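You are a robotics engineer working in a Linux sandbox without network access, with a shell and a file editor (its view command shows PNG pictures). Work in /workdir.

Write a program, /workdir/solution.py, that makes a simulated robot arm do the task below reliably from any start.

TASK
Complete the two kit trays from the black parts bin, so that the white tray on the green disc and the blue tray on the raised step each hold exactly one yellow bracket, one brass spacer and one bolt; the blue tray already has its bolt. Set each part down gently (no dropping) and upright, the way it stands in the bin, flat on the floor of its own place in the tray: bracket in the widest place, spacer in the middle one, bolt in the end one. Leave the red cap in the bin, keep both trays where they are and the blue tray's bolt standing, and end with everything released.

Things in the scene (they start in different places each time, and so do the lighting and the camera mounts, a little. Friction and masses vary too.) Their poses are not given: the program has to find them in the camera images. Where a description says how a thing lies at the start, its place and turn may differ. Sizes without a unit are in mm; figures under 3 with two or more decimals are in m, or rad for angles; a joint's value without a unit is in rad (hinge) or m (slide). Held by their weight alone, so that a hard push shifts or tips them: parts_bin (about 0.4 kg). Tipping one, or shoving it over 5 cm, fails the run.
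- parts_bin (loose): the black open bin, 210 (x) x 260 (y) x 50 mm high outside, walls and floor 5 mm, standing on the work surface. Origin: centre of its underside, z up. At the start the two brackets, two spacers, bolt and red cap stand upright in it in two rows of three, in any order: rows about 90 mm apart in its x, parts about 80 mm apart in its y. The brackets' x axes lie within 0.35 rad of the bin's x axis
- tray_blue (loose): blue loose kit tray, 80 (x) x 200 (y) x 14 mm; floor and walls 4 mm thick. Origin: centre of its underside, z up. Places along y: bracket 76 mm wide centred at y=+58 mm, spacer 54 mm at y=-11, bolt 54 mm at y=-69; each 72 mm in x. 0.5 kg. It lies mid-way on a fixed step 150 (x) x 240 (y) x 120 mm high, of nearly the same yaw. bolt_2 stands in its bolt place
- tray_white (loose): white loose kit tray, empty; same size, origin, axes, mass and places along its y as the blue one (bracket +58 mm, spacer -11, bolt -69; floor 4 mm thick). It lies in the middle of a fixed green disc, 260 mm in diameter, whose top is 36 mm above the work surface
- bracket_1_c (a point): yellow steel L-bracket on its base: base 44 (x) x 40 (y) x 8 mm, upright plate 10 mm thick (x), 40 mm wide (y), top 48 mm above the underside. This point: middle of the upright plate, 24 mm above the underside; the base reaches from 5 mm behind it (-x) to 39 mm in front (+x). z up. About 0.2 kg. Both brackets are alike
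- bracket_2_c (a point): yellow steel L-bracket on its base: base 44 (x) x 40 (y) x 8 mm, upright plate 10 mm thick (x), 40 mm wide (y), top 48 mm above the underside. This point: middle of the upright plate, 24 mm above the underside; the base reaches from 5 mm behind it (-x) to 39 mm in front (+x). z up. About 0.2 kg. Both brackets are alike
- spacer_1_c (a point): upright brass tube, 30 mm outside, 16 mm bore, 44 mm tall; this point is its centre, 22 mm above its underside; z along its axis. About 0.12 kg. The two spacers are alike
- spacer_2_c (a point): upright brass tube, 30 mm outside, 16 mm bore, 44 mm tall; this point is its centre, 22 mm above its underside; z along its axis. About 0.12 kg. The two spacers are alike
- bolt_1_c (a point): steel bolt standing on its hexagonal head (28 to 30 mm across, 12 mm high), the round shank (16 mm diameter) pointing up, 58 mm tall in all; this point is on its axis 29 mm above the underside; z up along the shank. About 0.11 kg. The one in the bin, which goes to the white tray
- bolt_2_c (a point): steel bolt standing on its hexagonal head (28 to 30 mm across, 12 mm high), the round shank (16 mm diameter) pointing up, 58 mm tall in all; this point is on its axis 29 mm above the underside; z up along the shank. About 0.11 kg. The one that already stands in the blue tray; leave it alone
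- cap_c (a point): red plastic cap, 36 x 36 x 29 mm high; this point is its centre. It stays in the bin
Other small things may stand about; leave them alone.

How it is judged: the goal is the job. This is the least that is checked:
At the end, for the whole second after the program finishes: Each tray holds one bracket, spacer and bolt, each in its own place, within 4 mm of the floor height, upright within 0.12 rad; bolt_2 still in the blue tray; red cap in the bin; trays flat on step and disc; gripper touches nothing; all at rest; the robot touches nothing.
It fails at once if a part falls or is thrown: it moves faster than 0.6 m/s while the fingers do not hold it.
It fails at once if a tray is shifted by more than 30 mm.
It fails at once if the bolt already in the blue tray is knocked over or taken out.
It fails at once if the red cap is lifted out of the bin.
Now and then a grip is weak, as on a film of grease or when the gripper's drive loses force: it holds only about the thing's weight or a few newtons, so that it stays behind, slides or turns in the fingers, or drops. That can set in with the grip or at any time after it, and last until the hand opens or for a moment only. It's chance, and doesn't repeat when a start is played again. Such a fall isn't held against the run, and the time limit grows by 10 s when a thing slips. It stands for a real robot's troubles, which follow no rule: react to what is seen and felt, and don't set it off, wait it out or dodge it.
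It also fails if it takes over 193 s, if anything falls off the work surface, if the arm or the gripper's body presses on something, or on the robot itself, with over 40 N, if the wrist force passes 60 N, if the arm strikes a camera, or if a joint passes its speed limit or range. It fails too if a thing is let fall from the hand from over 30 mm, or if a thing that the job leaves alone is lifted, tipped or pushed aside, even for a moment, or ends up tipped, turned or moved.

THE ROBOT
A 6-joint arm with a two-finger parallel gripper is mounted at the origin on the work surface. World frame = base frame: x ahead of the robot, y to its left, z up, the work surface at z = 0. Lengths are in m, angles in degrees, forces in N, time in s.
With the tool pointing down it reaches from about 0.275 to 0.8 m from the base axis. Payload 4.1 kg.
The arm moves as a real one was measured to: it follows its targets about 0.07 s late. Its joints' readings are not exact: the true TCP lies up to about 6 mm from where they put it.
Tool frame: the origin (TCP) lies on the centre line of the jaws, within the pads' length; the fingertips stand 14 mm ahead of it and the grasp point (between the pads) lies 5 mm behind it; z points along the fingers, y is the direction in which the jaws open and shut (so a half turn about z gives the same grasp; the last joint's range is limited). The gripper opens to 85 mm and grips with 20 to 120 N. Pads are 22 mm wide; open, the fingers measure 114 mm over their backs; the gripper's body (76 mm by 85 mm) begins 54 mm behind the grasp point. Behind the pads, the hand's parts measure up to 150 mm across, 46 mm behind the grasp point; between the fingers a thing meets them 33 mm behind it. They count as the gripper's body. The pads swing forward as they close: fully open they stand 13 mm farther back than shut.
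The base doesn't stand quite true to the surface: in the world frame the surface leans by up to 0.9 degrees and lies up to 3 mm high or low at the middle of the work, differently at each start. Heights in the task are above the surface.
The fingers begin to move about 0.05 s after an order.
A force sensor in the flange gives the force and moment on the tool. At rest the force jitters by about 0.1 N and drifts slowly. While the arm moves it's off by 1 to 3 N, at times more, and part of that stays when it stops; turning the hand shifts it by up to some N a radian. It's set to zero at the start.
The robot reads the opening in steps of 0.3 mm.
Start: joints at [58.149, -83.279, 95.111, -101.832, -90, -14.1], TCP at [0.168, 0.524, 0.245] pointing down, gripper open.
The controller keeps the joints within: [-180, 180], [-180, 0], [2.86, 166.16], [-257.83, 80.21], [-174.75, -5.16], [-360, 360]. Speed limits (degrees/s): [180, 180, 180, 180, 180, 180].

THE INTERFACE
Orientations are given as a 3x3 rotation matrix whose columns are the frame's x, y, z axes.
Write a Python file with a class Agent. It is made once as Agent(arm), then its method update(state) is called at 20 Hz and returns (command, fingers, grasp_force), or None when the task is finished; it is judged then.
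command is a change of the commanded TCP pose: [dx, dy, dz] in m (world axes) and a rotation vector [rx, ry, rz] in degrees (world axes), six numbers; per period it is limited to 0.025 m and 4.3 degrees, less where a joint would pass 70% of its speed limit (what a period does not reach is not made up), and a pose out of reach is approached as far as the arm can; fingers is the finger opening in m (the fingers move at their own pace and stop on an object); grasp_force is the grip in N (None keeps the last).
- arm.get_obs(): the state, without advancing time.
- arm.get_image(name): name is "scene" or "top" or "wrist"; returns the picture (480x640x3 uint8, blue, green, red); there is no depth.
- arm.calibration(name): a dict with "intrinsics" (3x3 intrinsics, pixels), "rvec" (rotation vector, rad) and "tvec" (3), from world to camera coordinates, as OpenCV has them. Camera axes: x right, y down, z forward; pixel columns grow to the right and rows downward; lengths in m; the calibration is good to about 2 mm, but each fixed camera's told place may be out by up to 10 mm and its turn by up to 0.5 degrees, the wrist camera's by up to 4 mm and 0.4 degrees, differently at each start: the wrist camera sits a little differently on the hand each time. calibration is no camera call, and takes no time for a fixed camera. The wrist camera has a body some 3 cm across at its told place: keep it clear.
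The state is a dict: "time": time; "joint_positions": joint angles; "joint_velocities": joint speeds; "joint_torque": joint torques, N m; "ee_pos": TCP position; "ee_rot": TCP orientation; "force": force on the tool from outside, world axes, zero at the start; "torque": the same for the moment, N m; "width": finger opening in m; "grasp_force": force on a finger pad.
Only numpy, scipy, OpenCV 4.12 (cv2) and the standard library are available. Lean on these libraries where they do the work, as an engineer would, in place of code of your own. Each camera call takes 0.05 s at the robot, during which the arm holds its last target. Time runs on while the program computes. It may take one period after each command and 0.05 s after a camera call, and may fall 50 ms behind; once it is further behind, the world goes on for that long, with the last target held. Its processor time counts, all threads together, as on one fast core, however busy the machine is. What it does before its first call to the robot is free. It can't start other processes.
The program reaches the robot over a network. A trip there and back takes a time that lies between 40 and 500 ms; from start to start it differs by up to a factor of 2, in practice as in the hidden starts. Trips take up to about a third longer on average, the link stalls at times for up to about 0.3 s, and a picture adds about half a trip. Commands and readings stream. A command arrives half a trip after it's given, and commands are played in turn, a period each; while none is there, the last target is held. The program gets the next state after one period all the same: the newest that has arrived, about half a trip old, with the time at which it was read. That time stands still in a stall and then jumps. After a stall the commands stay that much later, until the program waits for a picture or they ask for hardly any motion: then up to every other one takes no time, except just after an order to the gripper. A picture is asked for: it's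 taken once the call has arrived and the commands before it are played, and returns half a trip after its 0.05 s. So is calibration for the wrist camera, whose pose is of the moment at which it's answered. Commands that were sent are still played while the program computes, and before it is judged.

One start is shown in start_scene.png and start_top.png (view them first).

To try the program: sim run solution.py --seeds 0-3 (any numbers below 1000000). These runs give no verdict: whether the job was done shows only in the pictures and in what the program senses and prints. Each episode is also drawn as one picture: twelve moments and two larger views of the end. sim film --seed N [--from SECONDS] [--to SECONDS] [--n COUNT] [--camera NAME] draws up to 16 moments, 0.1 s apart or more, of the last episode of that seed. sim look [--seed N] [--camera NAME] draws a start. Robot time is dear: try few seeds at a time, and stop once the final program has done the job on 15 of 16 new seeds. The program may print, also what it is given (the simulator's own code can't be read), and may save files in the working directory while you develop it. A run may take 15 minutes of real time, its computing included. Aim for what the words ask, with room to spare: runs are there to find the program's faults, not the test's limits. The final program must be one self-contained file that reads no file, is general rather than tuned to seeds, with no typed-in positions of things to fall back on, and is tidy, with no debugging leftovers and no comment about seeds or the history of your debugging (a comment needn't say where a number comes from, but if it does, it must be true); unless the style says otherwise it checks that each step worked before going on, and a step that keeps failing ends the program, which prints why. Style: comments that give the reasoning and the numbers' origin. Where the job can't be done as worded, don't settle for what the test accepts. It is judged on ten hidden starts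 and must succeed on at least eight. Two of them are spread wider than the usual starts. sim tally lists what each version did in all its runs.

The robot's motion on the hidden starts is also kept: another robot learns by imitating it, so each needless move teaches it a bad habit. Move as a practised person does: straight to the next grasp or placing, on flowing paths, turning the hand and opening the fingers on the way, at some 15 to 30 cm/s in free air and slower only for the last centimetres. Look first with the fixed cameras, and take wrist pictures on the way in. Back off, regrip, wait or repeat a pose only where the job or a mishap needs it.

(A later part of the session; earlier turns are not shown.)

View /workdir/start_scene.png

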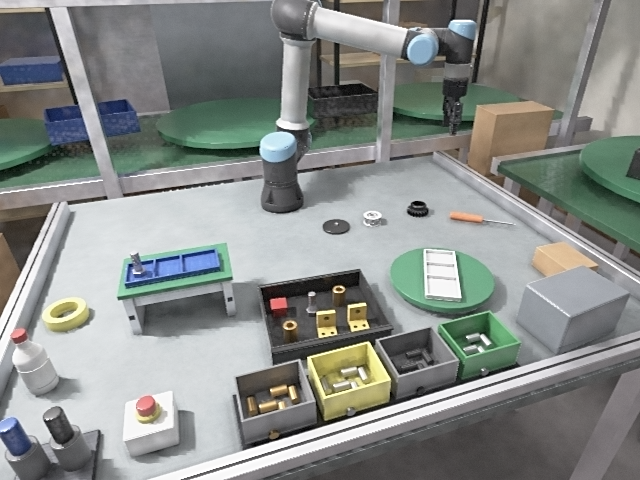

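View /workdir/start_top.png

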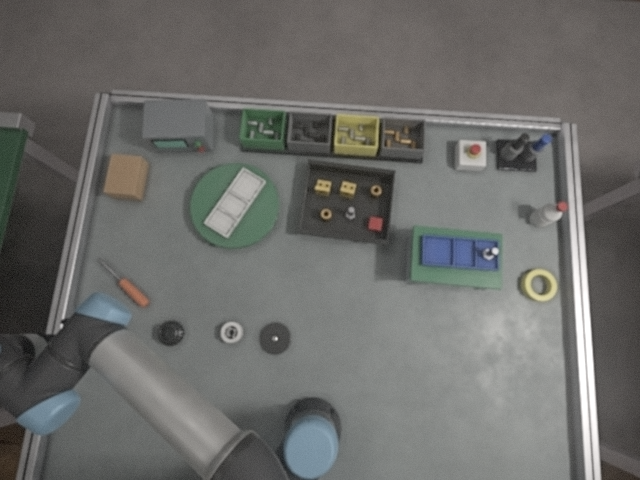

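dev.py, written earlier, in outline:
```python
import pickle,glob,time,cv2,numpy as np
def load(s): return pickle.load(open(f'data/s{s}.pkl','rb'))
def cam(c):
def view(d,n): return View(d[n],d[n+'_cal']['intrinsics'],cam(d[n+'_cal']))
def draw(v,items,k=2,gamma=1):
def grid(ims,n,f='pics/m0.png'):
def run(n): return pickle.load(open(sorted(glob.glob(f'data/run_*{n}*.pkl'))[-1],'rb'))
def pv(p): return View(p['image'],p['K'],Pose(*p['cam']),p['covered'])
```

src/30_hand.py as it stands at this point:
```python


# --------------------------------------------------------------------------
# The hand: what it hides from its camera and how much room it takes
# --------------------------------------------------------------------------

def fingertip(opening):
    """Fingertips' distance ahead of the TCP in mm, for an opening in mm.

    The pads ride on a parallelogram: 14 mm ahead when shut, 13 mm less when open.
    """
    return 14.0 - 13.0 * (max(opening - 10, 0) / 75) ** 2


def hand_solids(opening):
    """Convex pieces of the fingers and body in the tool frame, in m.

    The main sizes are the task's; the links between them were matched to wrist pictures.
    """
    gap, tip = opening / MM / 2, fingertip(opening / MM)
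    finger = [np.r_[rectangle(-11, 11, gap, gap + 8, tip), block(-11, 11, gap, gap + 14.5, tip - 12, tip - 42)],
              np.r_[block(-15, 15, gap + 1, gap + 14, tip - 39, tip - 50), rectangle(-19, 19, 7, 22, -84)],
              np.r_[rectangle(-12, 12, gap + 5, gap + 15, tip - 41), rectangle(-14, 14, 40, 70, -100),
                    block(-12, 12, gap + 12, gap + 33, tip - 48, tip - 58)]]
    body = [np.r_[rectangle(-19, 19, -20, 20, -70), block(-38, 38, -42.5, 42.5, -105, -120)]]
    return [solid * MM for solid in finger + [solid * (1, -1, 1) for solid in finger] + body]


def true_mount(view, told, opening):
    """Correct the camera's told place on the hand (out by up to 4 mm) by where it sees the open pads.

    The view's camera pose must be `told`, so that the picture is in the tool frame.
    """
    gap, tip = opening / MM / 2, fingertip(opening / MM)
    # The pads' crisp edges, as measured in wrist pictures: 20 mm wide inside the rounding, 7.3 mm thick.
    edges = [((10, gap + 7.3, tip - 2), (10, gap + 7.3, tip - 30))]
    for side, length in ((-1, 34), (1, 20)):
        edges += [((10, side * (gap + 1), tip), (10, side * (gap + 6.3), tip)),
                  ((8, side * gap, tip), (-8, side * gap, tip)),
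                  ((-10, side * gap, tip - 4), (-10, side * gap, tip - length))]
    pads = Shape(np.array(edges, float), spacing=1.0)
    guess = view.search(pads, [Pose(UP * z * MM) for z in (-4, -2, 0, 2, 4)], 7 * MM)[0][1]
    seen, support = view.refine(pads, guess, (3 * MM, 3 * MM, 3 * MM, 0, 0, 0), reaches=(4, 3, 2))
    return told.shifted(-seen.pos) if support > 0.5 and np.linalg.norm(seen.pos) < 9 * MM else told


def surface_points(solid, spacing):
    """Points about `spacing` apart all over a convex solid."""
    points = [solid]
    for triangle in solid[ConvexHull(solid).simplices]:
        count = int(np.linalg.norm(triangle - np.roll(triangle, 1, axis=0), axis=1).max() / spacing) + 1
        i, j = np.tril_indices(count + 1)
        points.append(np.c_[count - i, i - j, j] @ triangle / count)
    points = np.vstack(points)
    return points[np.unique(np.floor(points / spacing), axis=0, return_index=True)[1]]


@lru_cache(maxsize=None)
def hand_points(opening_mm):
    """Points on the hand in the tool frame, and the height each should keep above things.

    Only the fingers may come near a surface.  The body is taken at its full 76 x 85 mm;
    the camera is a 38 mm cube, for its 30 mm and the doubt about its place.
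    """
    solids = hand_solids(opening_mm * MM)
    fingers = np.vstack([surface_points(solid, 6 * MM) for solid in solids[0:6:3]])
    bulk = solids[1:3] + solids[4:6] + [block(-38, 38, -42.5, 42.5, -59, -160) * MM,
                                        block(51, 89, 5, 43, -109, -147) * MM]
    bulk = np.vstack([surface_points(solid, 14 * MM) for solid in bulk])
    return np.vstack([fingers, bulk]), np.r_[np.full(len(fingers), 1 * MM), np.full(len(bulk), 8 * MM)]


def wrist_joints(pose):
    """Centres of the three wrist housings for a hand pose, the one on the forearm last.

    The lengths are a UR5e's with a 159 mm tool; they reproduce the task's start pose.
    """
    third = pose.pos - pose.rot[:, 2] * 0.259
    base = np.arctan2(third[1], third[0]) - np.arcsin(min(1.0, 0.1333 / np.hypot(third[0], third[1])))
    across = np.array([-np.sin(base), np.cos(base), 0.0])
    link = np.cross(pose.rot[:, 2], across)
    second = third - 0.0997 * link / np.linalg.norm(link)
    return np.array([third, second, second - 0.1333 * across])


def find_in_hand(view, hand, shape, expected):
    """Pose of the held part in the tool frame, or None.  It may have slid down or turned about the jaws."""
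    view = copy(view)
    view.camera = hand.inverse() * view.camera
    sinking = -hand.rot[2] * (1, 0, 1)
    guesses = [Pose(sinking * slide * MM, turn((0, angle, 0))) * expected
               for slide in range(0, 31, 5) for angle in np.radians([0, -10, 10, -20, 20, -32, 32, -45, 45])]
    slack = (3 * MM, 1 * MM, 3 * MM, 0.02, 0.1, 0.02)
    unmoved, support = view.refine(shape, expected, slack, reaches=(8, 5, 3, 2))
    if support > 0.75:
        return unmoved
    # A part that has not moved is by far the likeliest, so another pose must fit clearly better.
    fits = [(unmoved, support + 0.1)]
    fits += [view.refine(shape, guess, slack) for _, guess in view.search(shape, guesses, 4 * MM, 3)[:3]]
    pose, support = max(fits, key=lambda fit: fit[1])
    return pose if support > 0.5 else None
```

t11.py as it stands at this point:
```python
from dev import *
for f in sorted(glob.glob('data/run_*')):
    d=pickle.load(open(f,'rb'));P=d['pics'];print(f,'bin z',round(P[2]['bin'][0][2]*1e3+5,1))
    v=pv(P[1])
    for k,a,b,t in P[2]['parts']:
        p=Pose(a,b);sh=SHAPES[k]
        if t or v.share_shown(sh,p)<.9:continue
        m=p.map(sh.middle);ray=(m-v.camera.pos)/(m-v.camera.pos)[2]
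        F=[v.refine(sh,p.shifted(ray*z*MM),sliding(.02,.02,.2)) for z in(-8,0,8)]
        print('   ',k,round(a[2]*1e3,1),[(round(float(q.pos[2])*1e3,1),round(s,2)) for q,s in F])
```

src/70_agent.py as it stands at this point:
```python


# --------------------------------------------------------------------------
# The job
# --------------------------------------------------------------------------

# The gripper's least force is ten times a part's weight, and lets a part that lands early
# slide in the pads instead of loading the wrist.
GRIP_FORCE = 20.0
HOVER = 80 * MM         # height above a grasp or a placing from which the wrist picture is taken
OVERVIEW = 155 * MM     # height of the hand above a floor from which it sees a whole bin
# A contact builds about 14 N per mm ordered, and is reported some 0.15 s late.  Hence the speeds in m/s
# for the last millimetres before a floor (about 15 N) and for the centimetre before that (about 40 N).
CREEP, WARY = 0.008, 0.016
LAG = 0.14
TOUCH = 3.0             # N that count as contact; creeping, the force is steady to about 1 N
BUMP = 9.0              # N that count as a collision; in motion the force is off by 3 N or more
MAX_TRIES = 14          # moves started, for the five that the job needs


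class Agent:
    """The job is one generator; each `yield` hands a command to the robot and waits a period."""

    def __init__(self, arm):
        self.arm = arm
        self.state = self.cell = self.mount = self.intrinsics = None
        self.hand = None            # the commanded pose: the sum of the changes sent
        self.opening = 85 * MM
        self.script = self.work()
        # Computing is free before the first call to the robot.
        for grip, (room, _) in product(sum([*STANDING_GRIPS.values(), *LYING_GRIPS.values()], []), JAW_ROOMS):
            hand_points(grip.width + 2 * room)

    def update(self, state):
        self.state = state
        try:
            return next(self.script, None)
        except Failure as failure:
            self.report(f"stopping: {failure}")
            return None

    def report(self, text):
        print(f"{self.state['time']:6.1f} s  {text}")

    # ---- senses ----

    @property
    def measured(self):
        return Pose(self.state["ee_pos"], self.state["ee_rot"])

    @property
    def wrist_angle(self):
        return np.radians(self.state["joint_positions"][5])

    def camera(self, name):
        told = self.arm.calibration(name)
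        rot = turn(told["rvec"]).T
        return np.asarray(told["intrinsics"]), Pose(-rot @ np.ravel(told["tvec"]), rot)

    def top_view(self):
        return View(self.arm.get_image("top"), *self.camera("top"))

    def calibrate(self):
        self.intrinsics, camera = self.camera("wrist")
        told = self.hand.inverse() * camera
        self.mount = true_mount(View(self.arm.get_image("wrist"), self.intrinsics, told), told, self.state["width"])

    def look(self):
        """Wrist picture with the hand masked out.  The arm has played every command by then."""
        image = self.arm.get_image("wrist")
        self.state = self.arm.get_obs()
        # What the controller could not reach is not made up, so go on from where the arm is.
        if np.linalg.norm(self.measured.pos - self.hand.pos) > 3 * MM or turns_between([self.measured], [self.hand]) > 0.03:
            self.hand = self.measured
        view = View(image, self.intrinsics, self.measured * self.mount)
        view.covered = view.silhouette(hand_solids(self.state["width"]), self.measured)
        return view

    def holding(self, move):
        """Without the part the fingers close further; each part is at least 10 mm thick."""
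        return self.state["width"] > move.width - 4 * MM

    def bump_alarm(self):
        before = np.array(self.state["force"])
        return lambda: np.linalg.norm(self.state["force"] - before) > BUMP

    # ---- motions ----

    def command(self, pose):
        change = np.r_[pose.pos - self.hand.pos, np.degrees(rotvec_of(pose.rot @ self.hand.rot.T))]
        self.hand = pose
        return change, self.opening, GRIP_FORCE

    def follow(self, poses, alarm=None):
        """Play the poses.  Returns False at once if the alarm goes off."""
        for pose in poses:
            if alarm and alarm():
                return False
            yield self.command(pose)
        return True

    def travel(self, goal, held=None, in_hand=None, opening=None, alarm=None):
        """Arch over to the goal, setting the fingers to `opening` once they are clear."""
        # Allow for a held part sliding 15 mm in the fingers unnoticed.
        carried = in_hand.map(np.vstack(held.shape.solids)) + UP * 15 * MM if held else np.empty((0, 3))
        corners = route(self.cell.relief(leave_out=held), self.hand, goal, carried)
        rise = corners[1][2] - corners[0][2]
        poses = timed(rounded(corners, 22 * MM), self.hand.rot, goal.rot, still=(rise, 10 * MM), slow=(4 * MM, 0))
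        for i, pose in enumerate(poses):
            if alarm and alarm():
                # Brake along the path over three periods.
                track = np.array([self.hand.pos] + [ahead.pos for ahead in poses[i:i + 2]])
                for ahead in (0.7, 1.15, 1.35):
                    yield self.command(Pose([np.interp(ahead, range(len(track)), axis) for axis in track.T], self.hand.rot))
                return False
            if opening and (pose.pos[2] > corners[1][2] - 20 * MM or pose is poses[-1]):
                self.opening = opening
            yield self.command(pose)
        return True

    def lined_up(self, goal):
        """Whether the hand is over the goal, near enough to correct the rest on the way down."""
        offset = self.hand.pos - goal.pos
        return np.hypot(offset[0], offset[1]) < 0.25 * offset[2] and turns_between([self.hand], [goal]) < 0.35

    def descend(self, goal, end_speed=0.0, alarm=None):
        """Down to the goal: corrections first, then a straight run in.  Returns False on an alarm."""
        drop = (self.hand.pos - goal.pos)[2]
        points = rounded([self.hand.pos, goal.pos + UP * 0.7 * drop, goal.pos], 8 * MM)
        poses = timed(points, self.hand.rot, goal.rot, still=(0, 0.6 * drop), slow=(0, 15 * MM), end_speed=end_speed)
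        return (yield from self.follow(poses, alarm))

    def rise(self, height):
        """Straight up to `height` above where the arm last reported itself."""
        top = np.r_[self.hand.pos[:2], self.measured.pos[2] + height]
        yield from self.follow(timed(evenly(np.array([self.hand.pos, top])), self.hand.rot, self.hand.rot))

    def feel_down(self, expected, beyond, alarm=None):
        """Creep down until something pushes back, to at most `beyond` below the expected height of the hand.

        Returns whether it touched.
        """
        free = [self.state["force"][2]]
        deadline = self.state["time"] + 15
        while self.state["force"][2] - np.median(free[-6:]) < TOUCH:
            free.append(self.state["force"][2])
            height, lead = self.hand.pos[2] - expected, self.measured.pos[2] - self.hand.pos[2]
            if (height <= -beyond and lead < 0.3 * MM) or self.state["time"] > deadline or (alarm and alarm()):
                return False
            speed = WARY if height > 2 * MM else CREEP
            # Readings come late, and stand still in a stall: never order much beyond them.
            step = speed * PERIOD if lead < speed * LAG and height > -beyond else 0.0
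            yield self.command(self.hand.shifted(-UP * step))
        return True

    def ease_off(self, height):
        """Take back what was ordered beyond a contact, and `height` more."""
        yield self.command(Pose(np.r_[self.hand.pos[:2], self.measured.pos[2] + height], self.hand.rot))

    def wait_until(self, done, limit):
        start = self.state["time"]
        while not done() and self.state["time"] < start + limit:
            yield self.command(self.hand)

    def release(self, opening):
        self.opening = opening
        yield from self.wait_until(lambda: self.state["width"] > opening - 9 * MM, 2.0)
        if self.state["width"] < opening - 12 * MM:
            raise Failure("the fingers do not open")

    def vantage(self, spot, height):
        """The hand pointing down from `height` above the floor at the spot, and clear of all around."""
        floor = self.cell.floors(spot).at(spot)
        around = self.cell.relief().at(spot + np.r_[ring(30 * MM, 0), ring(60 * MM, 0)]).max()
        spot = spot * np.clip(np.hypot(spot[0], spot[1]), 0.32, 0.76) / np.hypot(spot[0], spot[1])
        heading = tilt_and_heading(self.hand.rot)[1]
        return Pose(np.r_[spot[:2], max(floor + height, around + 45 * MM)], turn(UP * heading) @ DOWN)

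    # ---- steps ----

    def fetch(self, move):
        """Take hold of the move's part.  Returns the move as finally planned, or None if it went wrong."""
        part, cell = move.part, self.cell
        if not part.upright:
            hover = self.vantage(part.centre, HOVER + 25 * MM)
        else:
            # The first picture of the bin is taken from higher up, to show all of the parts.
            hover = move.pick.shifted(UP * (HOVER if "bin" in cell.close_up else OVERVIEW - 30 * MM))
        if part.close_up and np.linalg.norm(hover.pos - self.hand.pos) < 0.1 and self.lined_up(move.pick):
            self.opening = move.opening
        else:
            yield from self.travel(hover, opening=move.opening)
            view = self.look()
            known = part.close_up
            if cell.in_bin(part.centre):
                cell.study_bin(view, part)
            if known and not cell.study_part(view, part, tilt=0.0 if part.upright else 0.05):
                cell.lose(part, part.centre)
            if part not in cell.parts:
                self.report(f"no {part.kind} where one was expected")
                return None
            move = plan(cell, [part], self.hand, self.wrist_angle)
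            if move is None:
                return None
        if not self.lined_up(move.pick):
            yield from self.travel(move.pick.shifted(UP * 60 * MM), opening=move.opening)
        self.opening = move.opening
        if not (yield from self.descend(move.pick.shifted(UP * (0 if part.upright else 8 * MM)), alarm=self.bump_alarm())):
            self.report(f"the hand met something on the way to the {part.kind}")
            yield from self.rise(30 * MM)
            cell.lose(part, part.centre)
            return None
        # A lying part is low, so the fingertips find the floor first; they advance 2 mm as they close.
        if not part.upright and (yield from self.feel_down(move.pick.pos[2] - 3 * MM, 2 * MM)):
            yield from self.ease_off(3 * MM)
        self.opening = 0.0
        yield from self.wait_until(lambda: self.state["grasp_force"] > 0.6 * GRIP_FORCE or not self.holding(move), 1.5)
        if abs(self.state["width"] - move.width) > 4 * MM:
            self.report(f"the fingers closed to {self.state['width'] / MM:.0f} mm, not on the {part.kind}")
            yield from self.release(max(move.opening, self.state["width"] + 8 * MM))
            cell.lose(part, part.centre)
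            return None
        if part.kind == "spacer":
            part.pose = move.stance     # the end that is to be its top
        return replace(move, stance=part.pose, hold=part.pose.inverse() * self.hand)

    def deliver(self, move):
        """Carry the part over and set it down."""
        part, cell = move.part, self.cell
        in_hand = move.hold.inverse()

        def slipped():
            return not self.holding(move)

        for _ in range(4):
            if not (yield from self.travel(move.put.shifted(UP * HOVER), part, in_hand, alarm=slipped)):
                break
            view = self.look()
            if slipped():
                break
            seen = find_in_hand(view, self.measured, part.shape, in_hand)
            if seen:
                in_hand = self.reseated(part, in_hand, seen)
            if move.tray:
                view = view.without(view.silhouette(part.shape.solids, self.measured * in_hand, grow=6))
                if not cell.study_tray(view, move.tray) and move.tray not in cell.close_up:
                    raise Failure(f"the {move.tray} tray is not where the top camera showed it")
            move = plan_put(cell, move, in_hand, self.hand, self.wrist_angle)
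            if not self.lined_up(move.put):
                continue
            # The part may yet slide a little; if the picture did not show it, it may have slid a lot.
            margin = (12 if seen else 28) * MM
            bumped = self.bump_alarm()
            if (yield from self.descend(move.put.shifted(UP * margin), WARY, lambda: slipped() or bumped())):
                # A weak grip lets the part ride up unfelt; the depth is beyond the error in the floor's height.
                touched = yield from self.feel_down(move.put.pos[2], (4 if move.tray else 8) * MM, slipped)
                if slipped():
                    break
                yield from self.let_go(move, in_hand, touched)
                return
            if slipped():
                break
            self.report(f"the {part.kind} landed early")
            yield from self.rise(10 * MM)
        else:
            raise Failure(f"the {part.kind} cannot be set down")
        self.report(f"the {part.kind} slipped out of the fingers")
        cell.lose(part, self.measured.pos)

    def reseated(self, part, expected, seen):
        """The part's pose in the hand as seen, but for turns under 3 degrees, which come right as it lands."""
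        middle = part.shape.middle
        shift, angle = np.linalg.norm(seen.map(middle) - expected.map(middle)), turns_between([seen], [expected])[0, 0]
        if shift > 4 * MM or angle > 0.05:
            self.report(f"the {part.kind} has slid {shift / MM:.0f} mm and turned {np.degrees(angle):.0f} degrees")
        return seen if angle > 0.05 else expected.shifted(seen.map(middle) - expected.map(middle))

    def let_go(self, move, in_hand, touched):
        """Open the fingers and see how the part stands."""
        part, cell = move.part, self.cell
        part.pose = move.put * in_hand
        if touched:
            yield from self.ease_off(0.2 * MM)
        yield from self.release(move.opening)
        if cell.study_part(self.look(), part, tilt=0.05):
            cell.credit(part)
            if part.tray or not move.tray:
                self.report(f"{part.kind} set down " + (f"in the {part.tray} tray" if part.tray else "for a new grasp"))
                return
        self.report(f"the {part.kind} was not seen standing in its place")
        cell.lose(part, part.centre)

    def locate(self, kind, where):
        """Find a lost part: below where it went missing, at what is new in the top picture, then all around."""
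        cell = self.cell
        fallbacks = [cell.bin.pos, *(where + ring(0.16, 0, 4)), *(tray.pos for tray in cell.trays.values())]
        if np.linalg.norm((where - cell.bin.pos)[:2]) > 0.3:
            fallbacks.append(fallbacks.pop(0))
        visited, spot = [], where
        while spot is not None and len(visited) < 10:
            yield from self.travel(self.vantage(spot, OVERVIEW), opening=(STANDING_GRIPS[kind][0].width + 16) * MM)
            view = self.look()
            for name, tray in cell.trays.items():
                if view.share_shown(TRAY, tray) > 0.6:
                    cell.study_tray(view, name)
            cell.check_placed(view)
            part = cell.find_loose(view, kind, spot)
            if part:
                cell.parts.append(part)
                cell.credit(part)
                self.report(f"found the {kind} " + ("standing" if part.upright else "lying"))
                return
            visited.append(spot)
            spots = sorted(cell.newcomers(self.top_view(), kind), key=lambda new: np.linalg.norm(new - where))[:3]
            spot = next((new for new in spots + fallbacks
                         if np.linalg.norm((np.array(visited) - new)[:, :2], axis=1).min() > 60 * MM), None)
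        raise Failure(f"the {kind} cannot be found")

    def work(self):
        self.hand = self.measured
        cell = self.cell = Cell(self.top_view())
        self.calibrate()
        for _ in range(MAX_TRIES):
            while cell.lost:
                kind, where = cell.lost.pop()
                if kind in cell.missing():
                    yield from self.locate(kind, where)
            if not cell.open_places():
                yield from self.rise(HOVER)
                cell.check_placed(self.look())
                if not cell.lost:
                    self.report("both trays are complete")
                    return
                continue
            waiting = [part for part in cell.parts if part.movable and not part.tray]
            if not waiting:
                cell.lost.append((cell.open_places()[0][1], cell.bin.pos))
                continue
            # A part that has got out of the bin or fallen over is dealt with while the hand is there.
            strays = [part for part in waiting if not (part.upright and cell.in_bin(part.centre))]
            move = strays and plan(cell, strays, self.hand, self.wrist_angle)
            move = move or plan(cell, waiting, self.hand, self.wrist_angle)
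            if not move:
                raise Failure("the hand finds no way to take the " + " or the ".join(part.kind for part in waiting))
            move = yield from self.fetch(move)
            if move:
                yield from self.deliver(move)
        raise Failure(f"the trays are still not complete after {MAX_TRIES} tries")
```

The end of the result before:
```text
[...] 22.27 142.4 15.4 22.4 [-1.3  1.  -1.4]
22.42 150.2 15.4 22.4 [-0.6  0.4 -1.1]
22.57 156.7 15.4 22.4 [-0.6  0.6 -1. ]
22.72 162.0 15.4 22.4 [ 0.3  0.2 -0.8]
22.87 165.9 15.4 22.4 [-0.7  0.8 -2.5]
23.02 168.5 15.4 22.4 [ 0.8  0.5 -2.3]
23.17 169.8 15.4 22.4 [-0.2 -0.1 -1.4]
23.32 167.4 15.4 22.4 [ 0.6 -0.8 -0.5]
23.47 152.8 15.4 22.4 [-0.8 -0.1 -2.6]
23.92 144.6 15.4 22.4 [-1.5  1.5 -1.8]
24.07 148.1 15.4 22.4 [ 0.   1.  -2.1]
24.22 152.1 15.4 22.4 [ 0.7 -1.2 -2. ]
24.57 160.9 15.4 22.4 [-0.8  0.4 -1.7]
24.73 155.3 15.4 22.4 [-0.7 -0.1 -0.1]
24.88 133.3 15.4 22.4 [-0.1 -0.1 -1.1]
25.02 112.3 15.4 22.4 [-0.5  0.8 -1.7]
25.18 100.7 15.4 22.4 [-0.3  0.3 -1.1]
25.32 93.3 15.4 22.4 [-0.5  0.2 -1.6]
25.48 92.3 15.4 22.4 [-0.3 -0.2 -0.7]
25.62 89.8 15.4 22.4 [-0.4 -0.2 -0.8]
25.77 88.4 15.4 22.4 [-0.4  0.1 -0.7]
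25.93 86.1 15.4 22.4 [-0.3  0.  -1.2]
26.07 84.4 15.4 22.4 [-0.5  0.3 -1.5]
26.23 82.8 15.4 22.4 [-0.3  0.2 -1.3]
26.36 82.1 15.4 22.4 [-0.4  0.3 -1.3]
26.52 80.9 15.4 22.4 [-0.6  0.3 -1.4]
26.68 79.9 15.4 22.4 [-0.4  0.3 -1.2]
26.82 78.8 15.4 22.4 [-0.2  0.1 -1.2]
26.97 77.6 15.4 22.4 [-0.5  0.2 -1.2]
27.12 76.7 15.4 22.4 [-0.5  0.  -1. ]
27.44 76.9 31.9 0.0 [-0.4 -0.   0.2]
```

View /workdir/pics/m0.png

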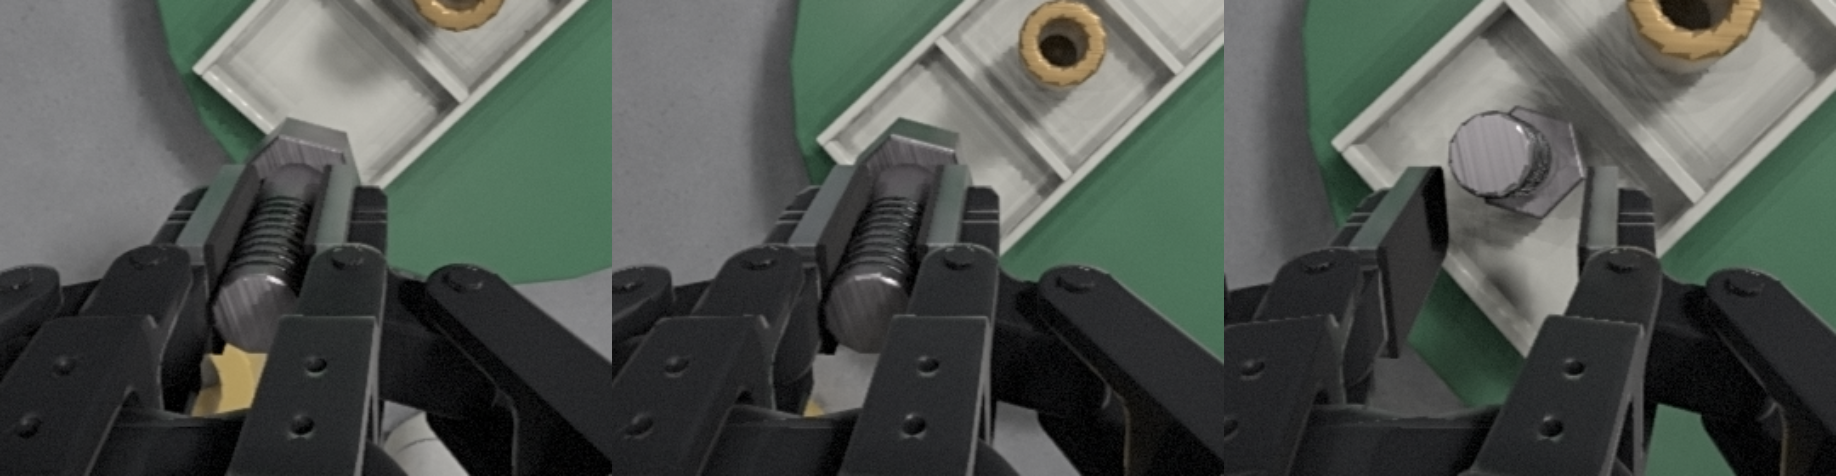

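```bash
cd /workdir; python3 - <<'E'
s=open('src/30_hand.py').read()
a=s.index("def find_in_hand")
s=s[:a]+'''def find_in_hand(view, hand, opening, kind, expected):
    """Pose of the held part in the tool frame, or None.  It may have slid down or turned about the jaws."""
    shape = SHAPES[kind]
    view = copy(view)
    view.camera = hand.inverse() * view.camera
    # The camera sits to one side: only the finger on that side and the body are in front of the part.
    solids = hand_solids(opening + 2 * MM)
    view.covered = view.silhouette(solids[:3] + solids[6:], Pose())
    sinking = -hand.rot[2] * (1, 0, 1)
    slack = (2 * MM, 1 * MM, 2 * MM, 0.02, 0.05, 0.25 if kind == "bolt" else 0.02)
    fits = []
    for angles, slides in (([0], [0]), ([0], range(4, 29, 4)), ([-12, 12, -24, 24, -38, 38], range(0, 29, 7))):
        guesses = [Pose(sinking * slide * MM, turn((0, np.radians(angle), 0))) * expected
                   for angle, slide in product(angles, slides)]
        found = view.search(shape, guesses, 3.5 * MM)[:3]
        poses = [view.refine(shape, guess, slack, reaches=(4, 3, 2))[0] for _, guess in found]
        fits.append(max((view.search(shape, [pose], 0, stride=1)[0][0], i, pose) for i, pose in enumerate(poses)))
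    # Unmoved is likelier than slid, and slid than turned, so each must fit clearly better than the last.
    score, pose = max(((score * weight, pose) for (score, _, pose), weight in zip(fits, (1.0, 0.87, 0.75))),
                      key=lambda fit: fit[0])
    DBG.append([round(f[0],2) for f in fits])
    return pose if score > 0.2 else None
DBG=[]
'''
open('src/30_hand.py','w').write(s)
E
cat > t14.py <<'E'
from dev import *
import os
ims=[]
for n in [f.split('_')[-1][:-4] for f in sorted(glob.glob('data/run_*')+glob.glob('data/log_*'))]:
  d=run(n);P=d['pics']
  for i,h in enumerate(P):
    if h['who']!='deliver' or P[i-1]['who']!='fetch' or 'image' not in h:continue
    a=P[i-1];w=h['state']['width'];kind='bracket' if w<.012 or w>.035 else 'bolt' if w<.02 else 'spacer'
    t0=a['state']['time'];pk=next(L for L in d['log'] if L[0]['time']>t0 and L[3]==0);pick=Pose(pk[1],pk[2])
    part=min([Pose(p[1],p[2]) for p in h['parts'] if p[0]==kind],key=lambda p:np.linalg.norm(p.pos-pick.pos))
    X=pick.inverse()*part;sh=SHAPES[kind];H=Pose(h['state']['ee_pos'],h['state']['ee_rot']);o=''
    for E in (X,X.shifted((0,0,-.012)),Pose(rot=turn((0,.3,0)))*X.shifted((0,0,-.005))):
        t=time.time();q=find_in_hand(pv(h),H,w,kind,E);t=time.time()-t
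        o+=f' | {DBG[-1]} '+('None' if q is None else f'{((q.map(sh.middle)-X.map(sh.middle))*1000).round(0)} {np.degrees(rotvec_of(q.rot@X.rot.T)[1]):.0f}')
    print(n,kind[:3],o,round(t,3))
E
python3 t14.py | sort -k2,2
```

```text
13663 bol  | [0.35, 0.35, 0.29] [-1. -1. -0.] 1 | [0.27, 0.35, 0.3] [-1. -1. -0.] 1 | [0.19, 0.19, 0.38] [ 0. -3. 23.] -21 0.026
13664 bol  | [0.36, 0.36, 0.34] [-1. -1. -0.] -0 | [0.31, 0.36, 0.31] [-1. -1. -0.] -0 | [0.17, 0.18, 0.36] [ 1. -2. 23.] -21 0.024
17214 bol  | [0.38, 0.33, 0.31] [-2. -0. -0.] 2 | [0.31, 0.38, 0.3] [-2. -0. -0.] 2 | [0.17, 0.17, 0.36] [-2.  0. -5.] 4 0.025
17215 bol  | [0.44, 0.37, 0.36] [-1. -1. -1.] 1 | [0.36, 0.44, 0.29] [ 1. -0. -4.] 0 | [0.15, 0.22, 0.41] [-2. -2.  2.] 3 0.026
17217 bol  | [0.28, 0.29, 0.33] [-1. -1. -0.] 1 | [0.28, 0.29, 0.41] [ 4. -1. 17.] -23 | [0.15, 0.14, 0.33] [ 3. -2. 16.] -21 0.026
17219 bol  | [0.37, 0.35, 0.26] [-2. -1. -0.] 1 | [0.28, 0.37, 0.25] [-2. -1. -0.] 1 | [0.14, 0.17, 0.33] [ 2. -1. 16.] -21 0.025
29818 bol  | [0.34, 0.32, 0.32] [-1. -1. -0.] 0 | [0.32, 0.36, 0.32] [  3.   1. -12.] 0 | [0.12, 0.14, 0.3] [ 0. -2. 23.] -21 0.03
29819 bol  | [0.27, 0.25, 0.28] [-1. -1.  0.] 0 | [0.22, 0.29, 0.3] [-1. -1.  0.] 0 | [0.18, 0.2, 0.3] [ 1. -2. 23.] -21 0.027
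13663 bra  | [0.5, 0.5, 0.43] [-0. -1. -1.] -1 | [0.29, 0.5, 0.44] [-2. -1.  2.] -1 | [0.38, 0.39, 0.47] [-3. -0. -4.] 16 0.029
13663 bra  | [0.53, 0.51, 0.49] [-1. -0. -1.] 0 | [0.37, 0.53, 0.47] [-1. -0. -3.] 1 | [0.37, 0.35, 0.55] [-2. -0. -0.] 2 0.03
13664 bra  | [0.56, 0.56, 0.45] [-1.  0. -1.] 1 | [0.29, 0.56, 0.45] [-1.  0. -1.] 1 | [0.39, 0.36, 0.56] [-1. -0.  0.] 1 0.029
13664 bra  | [0.6, 0.6, 0.44] [-0. -0. -1.] 0 | [0.35, 0.6, 0.48] [-1. -0.  0.] 1 | [0.4, 0.39, 0.61] [-1. -0. -0.] 2 0.028
17214 bra  | [0.53, 0.54, 0.44] [-1. -0. -1.] 1 | [0.33, 0.57, 0.43] [ 0.  0. -3.] -1 | [0.36, 0.28, 0.53] [ 1.  0. -4.] -4 0.028
17214 bra  | [0.57, 0.54, 0.45] [-1. -0. -1.] 0 | [0.41, 0.57, 0.44] [-1.  0. -3.] -0 | [0.39, 0.36, 0.54] [-2. -0. -0.] 2 0.028
17215 bra  | [0.53, 0.55, 0.39] [-1. -0. -0.] -0 | [0.33, 0.55, 0.4] [-1. -0.  2.] 0 | [0.34, 0.36, 0.55] [-2. -0.  0.] 2 0.029
17215 bra  | [0.57, 0.57, 0.42] [-0. -1. -1.] 1 | [0.37, 0.57, 0.42] [-0. -1. -1.] 1 | [0.29, 0.35, 0.53] [-1. -1.  1.] 2 0.029
17217 bra  | [0.54, 0.46, 0.41] [-1. -0. -1.] 0 | [0.4, 0.54, 0.42] [ 1.  1. -4.] -1 | [0.35, 0.37, 0.5] [-0.  0. -4.] 4 0.03
17217 bra  | [0.56, 0.52, 0.46] [-1. -0. -1.] -0 | [0.39, 0.56, 0.48] [-1. -0. -1.] -0 | [0.36, 0.39, 0.53] [-2. -0.  1.] 3 0.027
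17219 bra  | [0.52, 0.49, 0.37] [-0. -0. -1.] -0 | [0.35, 0.52, 0.37] [-0. -0. -1.] -0 | [0.27, 0.31, 0.5] [-0. -1.  0.] -2 0.031
17219 bra  | [0.54, 0.5, 0.4] [-1. -1. -1.] 0 | [0.32, 0.54, 0.38] [-1. -1. -1.] 0 | [0.26, 0.3, 0.52] [-1. -1.  0.] -2 0.03
29818 bra  | [0.57, 0.59, 0.48] [-0.  0.  2.] 0 | [0.34, 0.59, 0.48] [-1. -0.  4.] 1 | [0.39, 0.39, 0.58] [-1. -0.  4.] 2 0.032
29818 bra  | [0.58, 0.59, 0.48] [-1. -0. -1.] 1 | [0.34, 0.59, 0.47] [-1. -0.  1.] 1 | [0.37, 0.38, 0.59] [-1. -0.  0.] 1 0.032
29819 bra  | [0.51, 0.52, 0.41] [-2. -0.  0.] -0 | [0.37, 0.52, 0.42] [-2. -0.  2.] -0 | [0.3, 0.31, 0.51] [-3. -0.  1.] 1 0.028
29819 bra  | [0.54, 0.55, 0.41] [-1.  0.  0.] -0 | [0.29, 0.55, 0.41] [-1. -0.  2.] -0 | [0.32, 0.33, 0.53] [-1. -0.  2.] 1 0.029
13663 spa  | [0.58, 0.53, 0.38] [-2. -2.  0.] 0 | [0.3, 0.57, 0.39] [-2. -2.  0.] 0 | [0.27, 0.34, 0.5] [-3. -2.  2.] 4 0.024
13663 spa  | [0.61, 0.63, 0.4] [-1. -1.  0.] -0 | [0.3, 0.64, 0.37] [-3. -2.  4.] 1 | [0.28, 0.35, 0.57] [-4. -2.  1.] -4 0.024
13664 spa  | [0.56, 0.54, 0.35] [-1. -1.  0.] -0 | [0.33, 0.56, 0.35] [-1. -1.  0.] -0 | [0.25, 0.35, 0.51] [-2. -2.  2.] 3 0.023
13664 spa  | [0.59, 0.6, 0.43] [-1. -1.  0.] -1 | [0.32, 0.6, 0.44] [-2. -2.  4.] 0 | [0.2, 0.34, 0.56] [-4. -3.  3.] -5 0.023
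17214 spa  | [0.41, 0.51, 0.41] [-4. -3.  8.] 1 | [0.31, 0.52, 0.48] [-4. -3.  8.] 1 | [0.22, 0.37, 0.51] [-4. -3.  9.] 2 0.023
17214 spa  | [0.47, 0.48, 0.39] [-1. -1. -0.] 0 | [0.32, 0.48, 0.39] [-4. -3.  8.] 1 | [0.21, 0.34, 0.43] [-4. -3. 16.] -5 0.023
17215 spa  | [0.38, 0.43, 0.32] [-1. -2. -1.] 0 | [0.32, 0.43, 0.32] [-3. -3.  4.] 0 | [0.22, 0.3, 0.4] [-4. -3.  2.] 5 0.023
17215 spa  | [0.58, 0.59, 0.45] [-1. -2.  1.] -0 | [0.37, 0.59, 0.43] [-2. -2.  4.] 1 | [0.29, 0.4, 0.5] [-4. -3.  9.] 4 0.023
17217 spa  | [0.52, 0.46, 0.36] [-1. -1.  0.] 1 | [0.32, 0.54, 0.37] [-0. -1. -0.] -0 | [0.3, 0.31, 0.49] [-2. -1.  2.] 4 0.024
17217 spa  | [0.56, 0.48, 0.34] [-1. -1. -1.] -0 | [0.27, 0.56, 0.35] [-1. -1. -1.] -0 | [0.28, 0.3, 0.5] [-2. -1.  2.] 4 0.024
17219 spa  | [0.54, 0.51, 0.42] [-2. -2.  0.] -0 | [0.26, 0.54, 0.42] [-2. -2.  0.] -0 | [0.22, 0.37, 0.49] [-4. -3.  2.] -5 0.025
17219 spa  | [0.56, 0.53, 0.39] [-2. -1. -0.] -0 | [0.3, 0.56, 0.38] [-2. -1. -0.] -0 | [0.28, 0.35, 0.5] [-4. -2.  2.] 3 0.025
29818 spa  | [0.4, 0.37, 0.3] [-1. -2. -0.] -0 | [0.26, 0.4, 0.35] [-1. -2. -0.] -0 | [0.23, 0.27, 0.34] [-3. -1.  2.] 4 0.026
29818 spa  | [0.48, 0.47, 0.35] [-2. -1. -0.] -1 | [0.3, 0.48, 0.31] [-2. -1. -0.] -1 | [0.21, 0.28, 0.38] [-4. -1.  2.] 4 0.028
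29819 spa  | [0.45, 0.47, 0.36] [-0. -1.  0.] -0 | [0.33, 0.47, 0.39] [-2. -1.  3.] 0 | [0.21, 0.32, 0.43] [-4. -3. 16.] -6 0.023
29819 spa  | [0.56, 0.53, 0.41] [-2. -1.  1.] -1 | [0.28, 0.56, 0.38] [-2. -1.  1.] -1 | [0.3, 0.31, 0.47] [-5. -2.  2.] -7 0.024
```

```bash
cd /workdir; python3 - <<'E'
s=open('src/30_hand.py').read()
a=s.index("    sinking = -hand")
s=s[:a]+'''    sinking = -hand.rot[2] * (1, 0, 1)
    # Unmoved is likelier than slid, and slid than turned, so each must fit clearly better than the last.
    stories = [([0], [0], 1.0), ([0], range(4, 29, 2), 0.87)]
    # A bolt that hangs below the pads has no reason to turn, and from its end a turn cannot be told from a slide.
    if kind != "bolt" or expected.rot[2, 2] > -0.95:
        stories.append(([-10, 10, -20, 20, -30, 30, -42, 42], range(0, 16, 5), 0.72))
    fits = []
    for angles, slides, weight in stories:
        guesses = [Pose(sinking * slide * MM, turn((0, np.radians(angle), 0))) * expected
                   for angle, slide in product(angles, slides)]
        # The jaws hold it to the middle; that is what gives its distance from the camera away.
        slack = (1.5 * MM, 0.3 * MM, 1.5 * MM, 0.01, 0.04, 0.25 if kind == "bolt" else 0.01)
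        for _, guess in view.search(shape, guesses, (3 if any(angles) else 1) * MM)[:2]:
            pose = view.refine(shape, guess, slack, reaches=(5, 3, 2))[0]
            fits.append((weight * view.search(shape, [pose], 0, stride=1)[0][0], pose))
    DBG.append([round(f[0],2) for f in fits])
    score, pose = max(fits, key=lambda fit: fit[0])
    return pose if score > 0.18 else None
DBG=[]
'''
open('src/30_hand.py','w').write(s)
s=open('t14.py').read()
s=s.replace("X=pick.inverse()*part;","X=pick.inverse()*part;X=X.shifted(-Y_AXIS*X.map((0,0,.025))[1]);")
open('t14.py','w').write(s)
E
python3 t14.py | sort -k2,2 | sed -E 's/\[0[^]]*\]//2g' | grep -v bra
```

```text
13663 bol  | [0.35, 0.3, 0.3] [-1. -1.  0.] 1 |  [ 0. -0. -2.] -0 |  None 0.012
13664 bol  | [0.36, 0.29, 0.31] [-1. -1.  0.] -0 |  [ 0. -0. -2.] -1 |  None 0.012
17214 bol  | [0.38, 0.16, 0.16] [-2. -0. -1.] 1 |  [-2. -0. -2.] 1 |  None 0.012
17215 bol  | [0.36, 0.33, 0.31] [-0. -1. -1.] -1 |  [ 0. -1. -2.] 1 |  [ 0. -0.  2.] 17 0.011
17217 bol  | [0.29, 0.26, 0.25] [-1. -1. -0.] 1 |  [-1. -1. -0.] 1 |  None 0.012
17219 bol  | [0.36, 0.3, 0.12] [-2. -0. -1.] 0 |  [-1. -0. -2.] -0 |  None 0.012
29818 bol  | [0.33, 0.25, 0.26] [-1. -1.  0.] 0 |  [ 1. -1. -3.] -0 |  None 0.015
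29819 bol  | [0.3, 0.21, 0.21] [-1. -1.  1.] 0 |  [-1. -1.  1.] 0 |  None 0.012
13663 spa  | [0.57, 0.48, 0.3, 0.3, 0.26] [-2. -2.  0.] 0 |  [-2. -2.  0.] 0 |  [-2. -2.  0.] -1 0.023
13663 spa  | [0.62, 0.55, 0.39, 0.27, 0.28] [-2. -1.  1.] -0 |  [-2. -1.  1.] -0 |  [-2. -2.  1.] -1 0.023
13664 spa  | [0.55, 0.47, 0.33, 0.26, 0.25] [-1. -1. -0.] -0 |  [-2. -2.  2.] -0 |  [-1. -1.  1.] -1 0.021
13664 spa  | [0.59, 0.52, 0.49, 0.32, 0.32] [-1. -1.  0.] -1 |  [-1. -1.  0.] -1 |  [-1. -1. -0.] -1 0.023
17214 spa  | [0.41, 0.42, 0.42, 0.32, 0.27] [-2. -2.  6.] -0 |  [-2. -2.  4.] -1 |  [-4. -3.  5.] -1 0.022
17214 spa  | [0.48, 0.43, 0.4, 0.29, 0.3] [-1. -1.  0.] 0 |  [-2. -2.  2.] 0 |  [ 2.  1. -5.] -3 0.022
17215 spa  | [0.37, 0.34, 0.27, 0.22, 0.24] [-1. -2. -1.] 0 |  [ 0. -1. -4.] -1 |  [ 1. -1. -5.] -2 0.022
17215 spa  | [0.57, 0.52, 0.37, 0.32, 0.3] [-1. -2.  0.] 0 |  [-1. -2.  2.] 1 |  [-2. -2.  0.] -2 0.022
17217 spa  | [0.53, 0.42, 0.32, 0.3, 0.26] [-1. -1.  0.] 1 |  [-0. -1. -2.] 0 |  [-1. -1.  0.] -1 0.022
17217 spa  | [0.54, 0.42, 0.32, 0.26, 0.27] [-1. -1. -1.] 0 |  [-0. -1. -2.] -0 |  [-2. -1.  0.] -1 0.022
17219 spa  | [0.51, 0.44, 0.38, 0.32, 0.33] [-2. -2.  0.] -0 |  [-2. -2.  2.] -0 |  [-2. -2.  0.] -2 0.022
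17219 spa  | [0.56, 0.46, 0.34, 0.25, 0.26] [-2. -1. -1.] -0 |  [-2. -1. -1.] -0 |  [-1. -1. -0.] -2 0.024
29818 spa  | [0.4, 0.28, 0.19, 0.21, 0.2] [-1. -2. -0.] -0 |  [-1. -2. -0.] -0 |  [ 1.  0. -5.] -2 0.025
29818 spa  | [0.48, 0.22, 0.23, 0.26, 0.26] [-2. -1. -0.] -1 |  [-2. -1. -0.] -1 |  [-3. -1.  1.] -2 0.025
29819 spa  | [0.44, 0.39, 0.35, 0.3, 0.29] [-0. -0. -1.] -0 |  [-1. -1.  2.] -0 |  [ 3. -2. 11.] 17 0.021
29819 spa  | [0.53, 0.45, 0.22, 0.29, 0.24] [-1. -1.  0.] -1 |  [-1. -1.  0.] -1 |  [-1. -1.  0.] -1 0.021
```

```bash
cd /workdir; python3 - <<'E'
s=open('src/30_hand.py').read()
s=s.replace("    DBG.append([round(f[0],2) for f in fits])\n","").replace("DBG=[]\n","")
open('src/30_hand.py','w').write(s)
s=open('src/70_agent.py').read()
s=s.replace("find_in_hand(view, self.measured, part.shape, in_hand)","find_in_hand(view, self.measured, self.state[\"width\"], part.kind, in_hand)")
s=s.replace('''        in_hand = move.hold.inverse()

''','''        in_hand = move.hold.inverse()
        in_hand = as_grasped = in_hand.shifted(-Y_AXIS * in_hand.map(move.point)[1])    # the jaws centre it

''')
s=s.replace('''                # A weak grip lets the part ride up unfelt; the depth is beyond the error in the floor's height.
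                touched = yield from self.feel_down(move.put.pos[2], (4 if move.tray else 8) * MM, slipped)
''','''                # In a weak grip the part rides up unfelt: go no further than the error in the floor's
                # height below where the hand would have stopped had the part never slid.
                slid = max(0.0, ((move.put * as_grasped).pos - (move.put * in_hand).pos)[2])
                touched = yield from self.feel_down(move.put.pos[2], slid + (4 if move.tray else 8) * MM, slipped)
''')
s=s.replace("(4 if move.tray else 8) * MM, slipped)","(4 if move.tray else 8) * MM, slipped)")
s=s.replace("in_hand.map(move.point)[1]","in_hand.map(move.point)[1]")
s=s.replace('''        return replace(move, stance=part.pose, hold=part.pose.inverse() * self.hand)
''','''        # The closing jaws have pushed the part to their middle.
        hand = self.hand.shifted(self.hand.rot[:, 1] * self.hand.inverse().map(move.pick.pos)[1])
        return replace(move, stance=part.pose, hold=part.pose.inverse() * hand)
''') if 0 else s
s=s.replace('''        in_hand = move.hold.inverse()
        in_hand = as_grasped = in_hand.shifted(-Y_AXIS * in_hand.map(move.point)[1])    # the jaws centre it
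''','''        in_hand = as_grasped = move.hold.inverse()
''')
open('src/70_agent.py','w').write(s)
E
cat > t15.py <<'E'
from dev import *
rng=np.random.default_rng(0)
for n in [f.split('_')[-1][:-4] for f in sorted(glob.glob('data/run_*')+glob.glob('data/log_*'))]:
  d=run(n);P=d['pics'];c=Cell(pv(P[0]));T={k:Pose(*x) for k,x in P[-1]['trays'].items()}
  for i,h in enumerate(P):
    if h['who']!='deliver' or P[i-1]['who']!='fetch' or 'image' not in h:continue
    H=Pose(h['state']['ee_pos'],h['state']['ee_rot']);name=min(T,key=lambda k:np.linalg.norm(T[k].pos-H.pos));v=pv(h)
    w=h['state']['width'];v.covered[265:,170:(370 if w<.012 else 300)]=255;o=[]
    for k in range(6):
        c.parts=[Part(a,Pose(b,r),t) for a,b,r,t in h['parts'] if t==name];c.close_up=set()
        off=rng.uniform(-1,1,3)*(.01,.01,.009);c.trays[name]=Pose(T[name].pos,turn(UP*rng.uniform(-.03,.03))@T[name].rot);c.shift_tray(name,off)
        t=time.time();ok=c.study_tray(v,name);t=time.time()-t;q=c.trays[name]
        o.append(f"{(q.pos[2]-T[name].pos[2])*1e3:5.1f}{'F' if abs(wrap(q.yaw-T[name].yaw))>1 else ''}/{v.refine(TRAY,q,np.zeros(6),reaches=(2,))[1]:.2f}" if ok else 'fail')
    print(n,i,name,len(c.parts),*o,round(t,2))
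E
python3 t15.py
```

```text
29818 2 white 0  -0.1/0.75  -0.1/0.75  -0.1/0.75  -0.1/0.75  -0.1/0.75  -0.1/0.75 0.07
29818 5 blue 1  -0.3/0.90  -0.3/0.91   0.0/0.90  -0.3/0.91   0.0/0.90  -0.3/0.91 0.07
29818 8 white 1   0.3/0.93   0.3/0.93   0.3/0.93   0.3/0.93   0.3/0.93   0.3/0.93 0.08
29818 12 blue 2  -2.5/0.81  -3.2/0.85 -12.2/0.78 -13.1/0.82 -11.0/0.80 -13.7/0.79 0.06
29818 15 white 2   0.3F/0.83   0.3F/0.83   0.3F/0.83   0.3F/0.83   0.3F/0.83   0.3F/0.83 0.07
29819 2 white 0  -0.2/0.96  -0.2/0.96  -0.2/0.96  -0.2/0.96  -0.2/0.96  -0.2/0.96 0.08
29819 6 blue 1  -0.0/0.77  -0.0/0.77  -0.0/0.77  -0.0/0.77  -0.0/0.77   0.0/0.79 0.07
29819 9 white 1  -0.3/0.80  -0.3/0.80  -0.3/0.80  -0.3/0.80  -0.3/0.80  -0.3/0.80 0.08
29819 13 blue 2  -2.6/0.77  -4.5/0.73  -2.7/0.79  -2.6/0.78  -2.6/0.76 -19.5/0.75 0.06
29819 16 white 2  -1.0/0.82  -1.0/0.82  -0.9/0.82  -1.0/0.82  -1.0/0.82  -1.0/0.82 0.09
17214 2 white 0  -0.0/0.97  -0.0/0.97  -0.0/0.97  -0.0/0.97  -0.0/0.97  -0.0/0.97 0.07
17214 5 white 1  -0.1/0.78   0.4/0.86   0.4/0.86   0.4/0.86   0.4/0.86   0.4/0.86 0.07
17214 8 blue 1   0.0/0.90   0.0/0.90   0.0/0.90   0.0/0.90   0.0/0.90   0.0/0.90 0.07
17214 11 blue 2  10.3/0.78  -4.8/0.73  10.4/0.78  -4.8/0.73  11.6/0.76  -4.9/0.73 0.06
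17214 14 white 2  -0.0/0.94  -0.0/0.94  -0.0/0.94  -0.0/0.94  -0.0/0.94  -0.0/0.94 0.08
13664 2 white 0   0.4/0.83   0.4/0.83   0.4/0.83   0.4/0.83   0.4/0.83   0.4/0.83 0.08
13664 5 blue 1  -0.2/0.96  -0.2/0.96  -0.2/0.96  -0.2/0.96  -0.2/0.96  -0.2/0.96 0.06
13664 8 white 1   0.7/0.86   0.7/0.86   0.7/0.86   0.7/0.86   0.7/0.86   0.7/0.86 0.08
13664 11 blue 2 -12.5/0.86 -12.4/0.86  -8.7/0.82 -12.4/0.86 -12.5/0.86 -12.3/0.81 0.06
13664 14 white 2  -0.2/0.91  -0.2/0.91  -0.2/0.91  -0.2/0.91  -0.2/0.91  -0.2/0.91 0.08
17217 2 white 0  -0.1/0.97  -0.1/0.97  -0.1/0.97  -0.1/0.97  -0.1/0.97  -0.1/0.97 0.07
17217 5 white 1   0.2/0.97   0.1/0.97   0.2/0.97   0.2/0.97   0.2/0.97   0.2/0.97 0.08
17217 8 white 2  -0.1F/0.85  -0.0F/0.85  -0.1F/0.85  -0.0F/0.85 -16.6F/0.77  -0.2/0.85 0.07
17217 11 blue 1   0.5/0.96   0.5/0.96   0.4/0.96   0.5/0.96   0.5/0.96   0.5/0.96 0.07
17217 14 blue 2  -0.7/0.94  -0.7/0.94  -0.7/0.94  -0.7/0.94  -0.6/0.93  -0.7/0.94 0.06
17215 2 white 0   6.3/0.98   6.3/0.98 -10.2/0.82   6.3/0.98   6.3/0.98   6.3/0.98 0.06
17215 6 blue 1   0.5/0.95   0.5/0.95   0.6/0.95   1.1/0.95   0.6/0.95   0.6/0.95 0.06
17215 9 white 1   5.6/0.79   5.6/0.79   5.6/0.79   5.6/0.79   5.6/0.79   5.6/0.79 0.08
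17215 13 blue 2  -0.8/0.83  -0.8/0.83  -0.8/0.83  -0.8/0.83  -0.8/0.83  -1.3/0.83 0.07
17215 16 white 2   6.3/0.82   6.3/0.83   6.3/0.83   6.3/0.82   6.3/0.83   6.3/0.83 0.08
17219 2 blue 1   0.5/0.96   0.5/0.96   0.5/0.96   0.5/0.96   0.5/0.96   0.5/0.96 0.07
17219 5 white 0   1.3/0.97   1.3/0.97   1.3/0.97   1.3/0.97   1.3/0.97   1.3/0.97 0.07
17219 8 white 1   1.0/0.95   1.0/0.95   1.0/0.95   1.0/0.95   1.0/0.95   1.0/0.95 0.08
17219 11 white 2  -0.7/0.97  -0.7/0.97  -0.7/0.97  -0.7/0.97  -0.7/0.97  -0.7/0.97 0.08
17219 14 blue 2  -1.1/0.93  -1.0/0.93  -1.0/0.93  -1.3/0.93  -1.0/0.93  -1.0/0.93 0.07
13663 2 white 0  -2.1/0.79  -2.1/0.78  -2.1/0.78  -2.1/0.78  -2.1/0.79  -2.1/0.78 0.07
13663 5 white 1   0.6/0.72   0.6/0.72   0.6/0.72   0.6/0.72   0.6/0.73   0.6/0.72 0.07
13663 8 white 2   0.4/0.92   0.4/0.92   0.4/0.92   0.4/0.92   0.4/0.92   0.4/0.92 0.08
13663 11 blue 1   1.0/0.90   1.0/0.90   1.0/0.90   0.5/0.91   0.9/0.91   1.0/0.90 0.07
13663 14 blue 2  -1.3/0.69  -0.9/0.71  -1.0/0.70  -1.0/0.70  -1.0/0.71  -1.0/0.69 0.07
```

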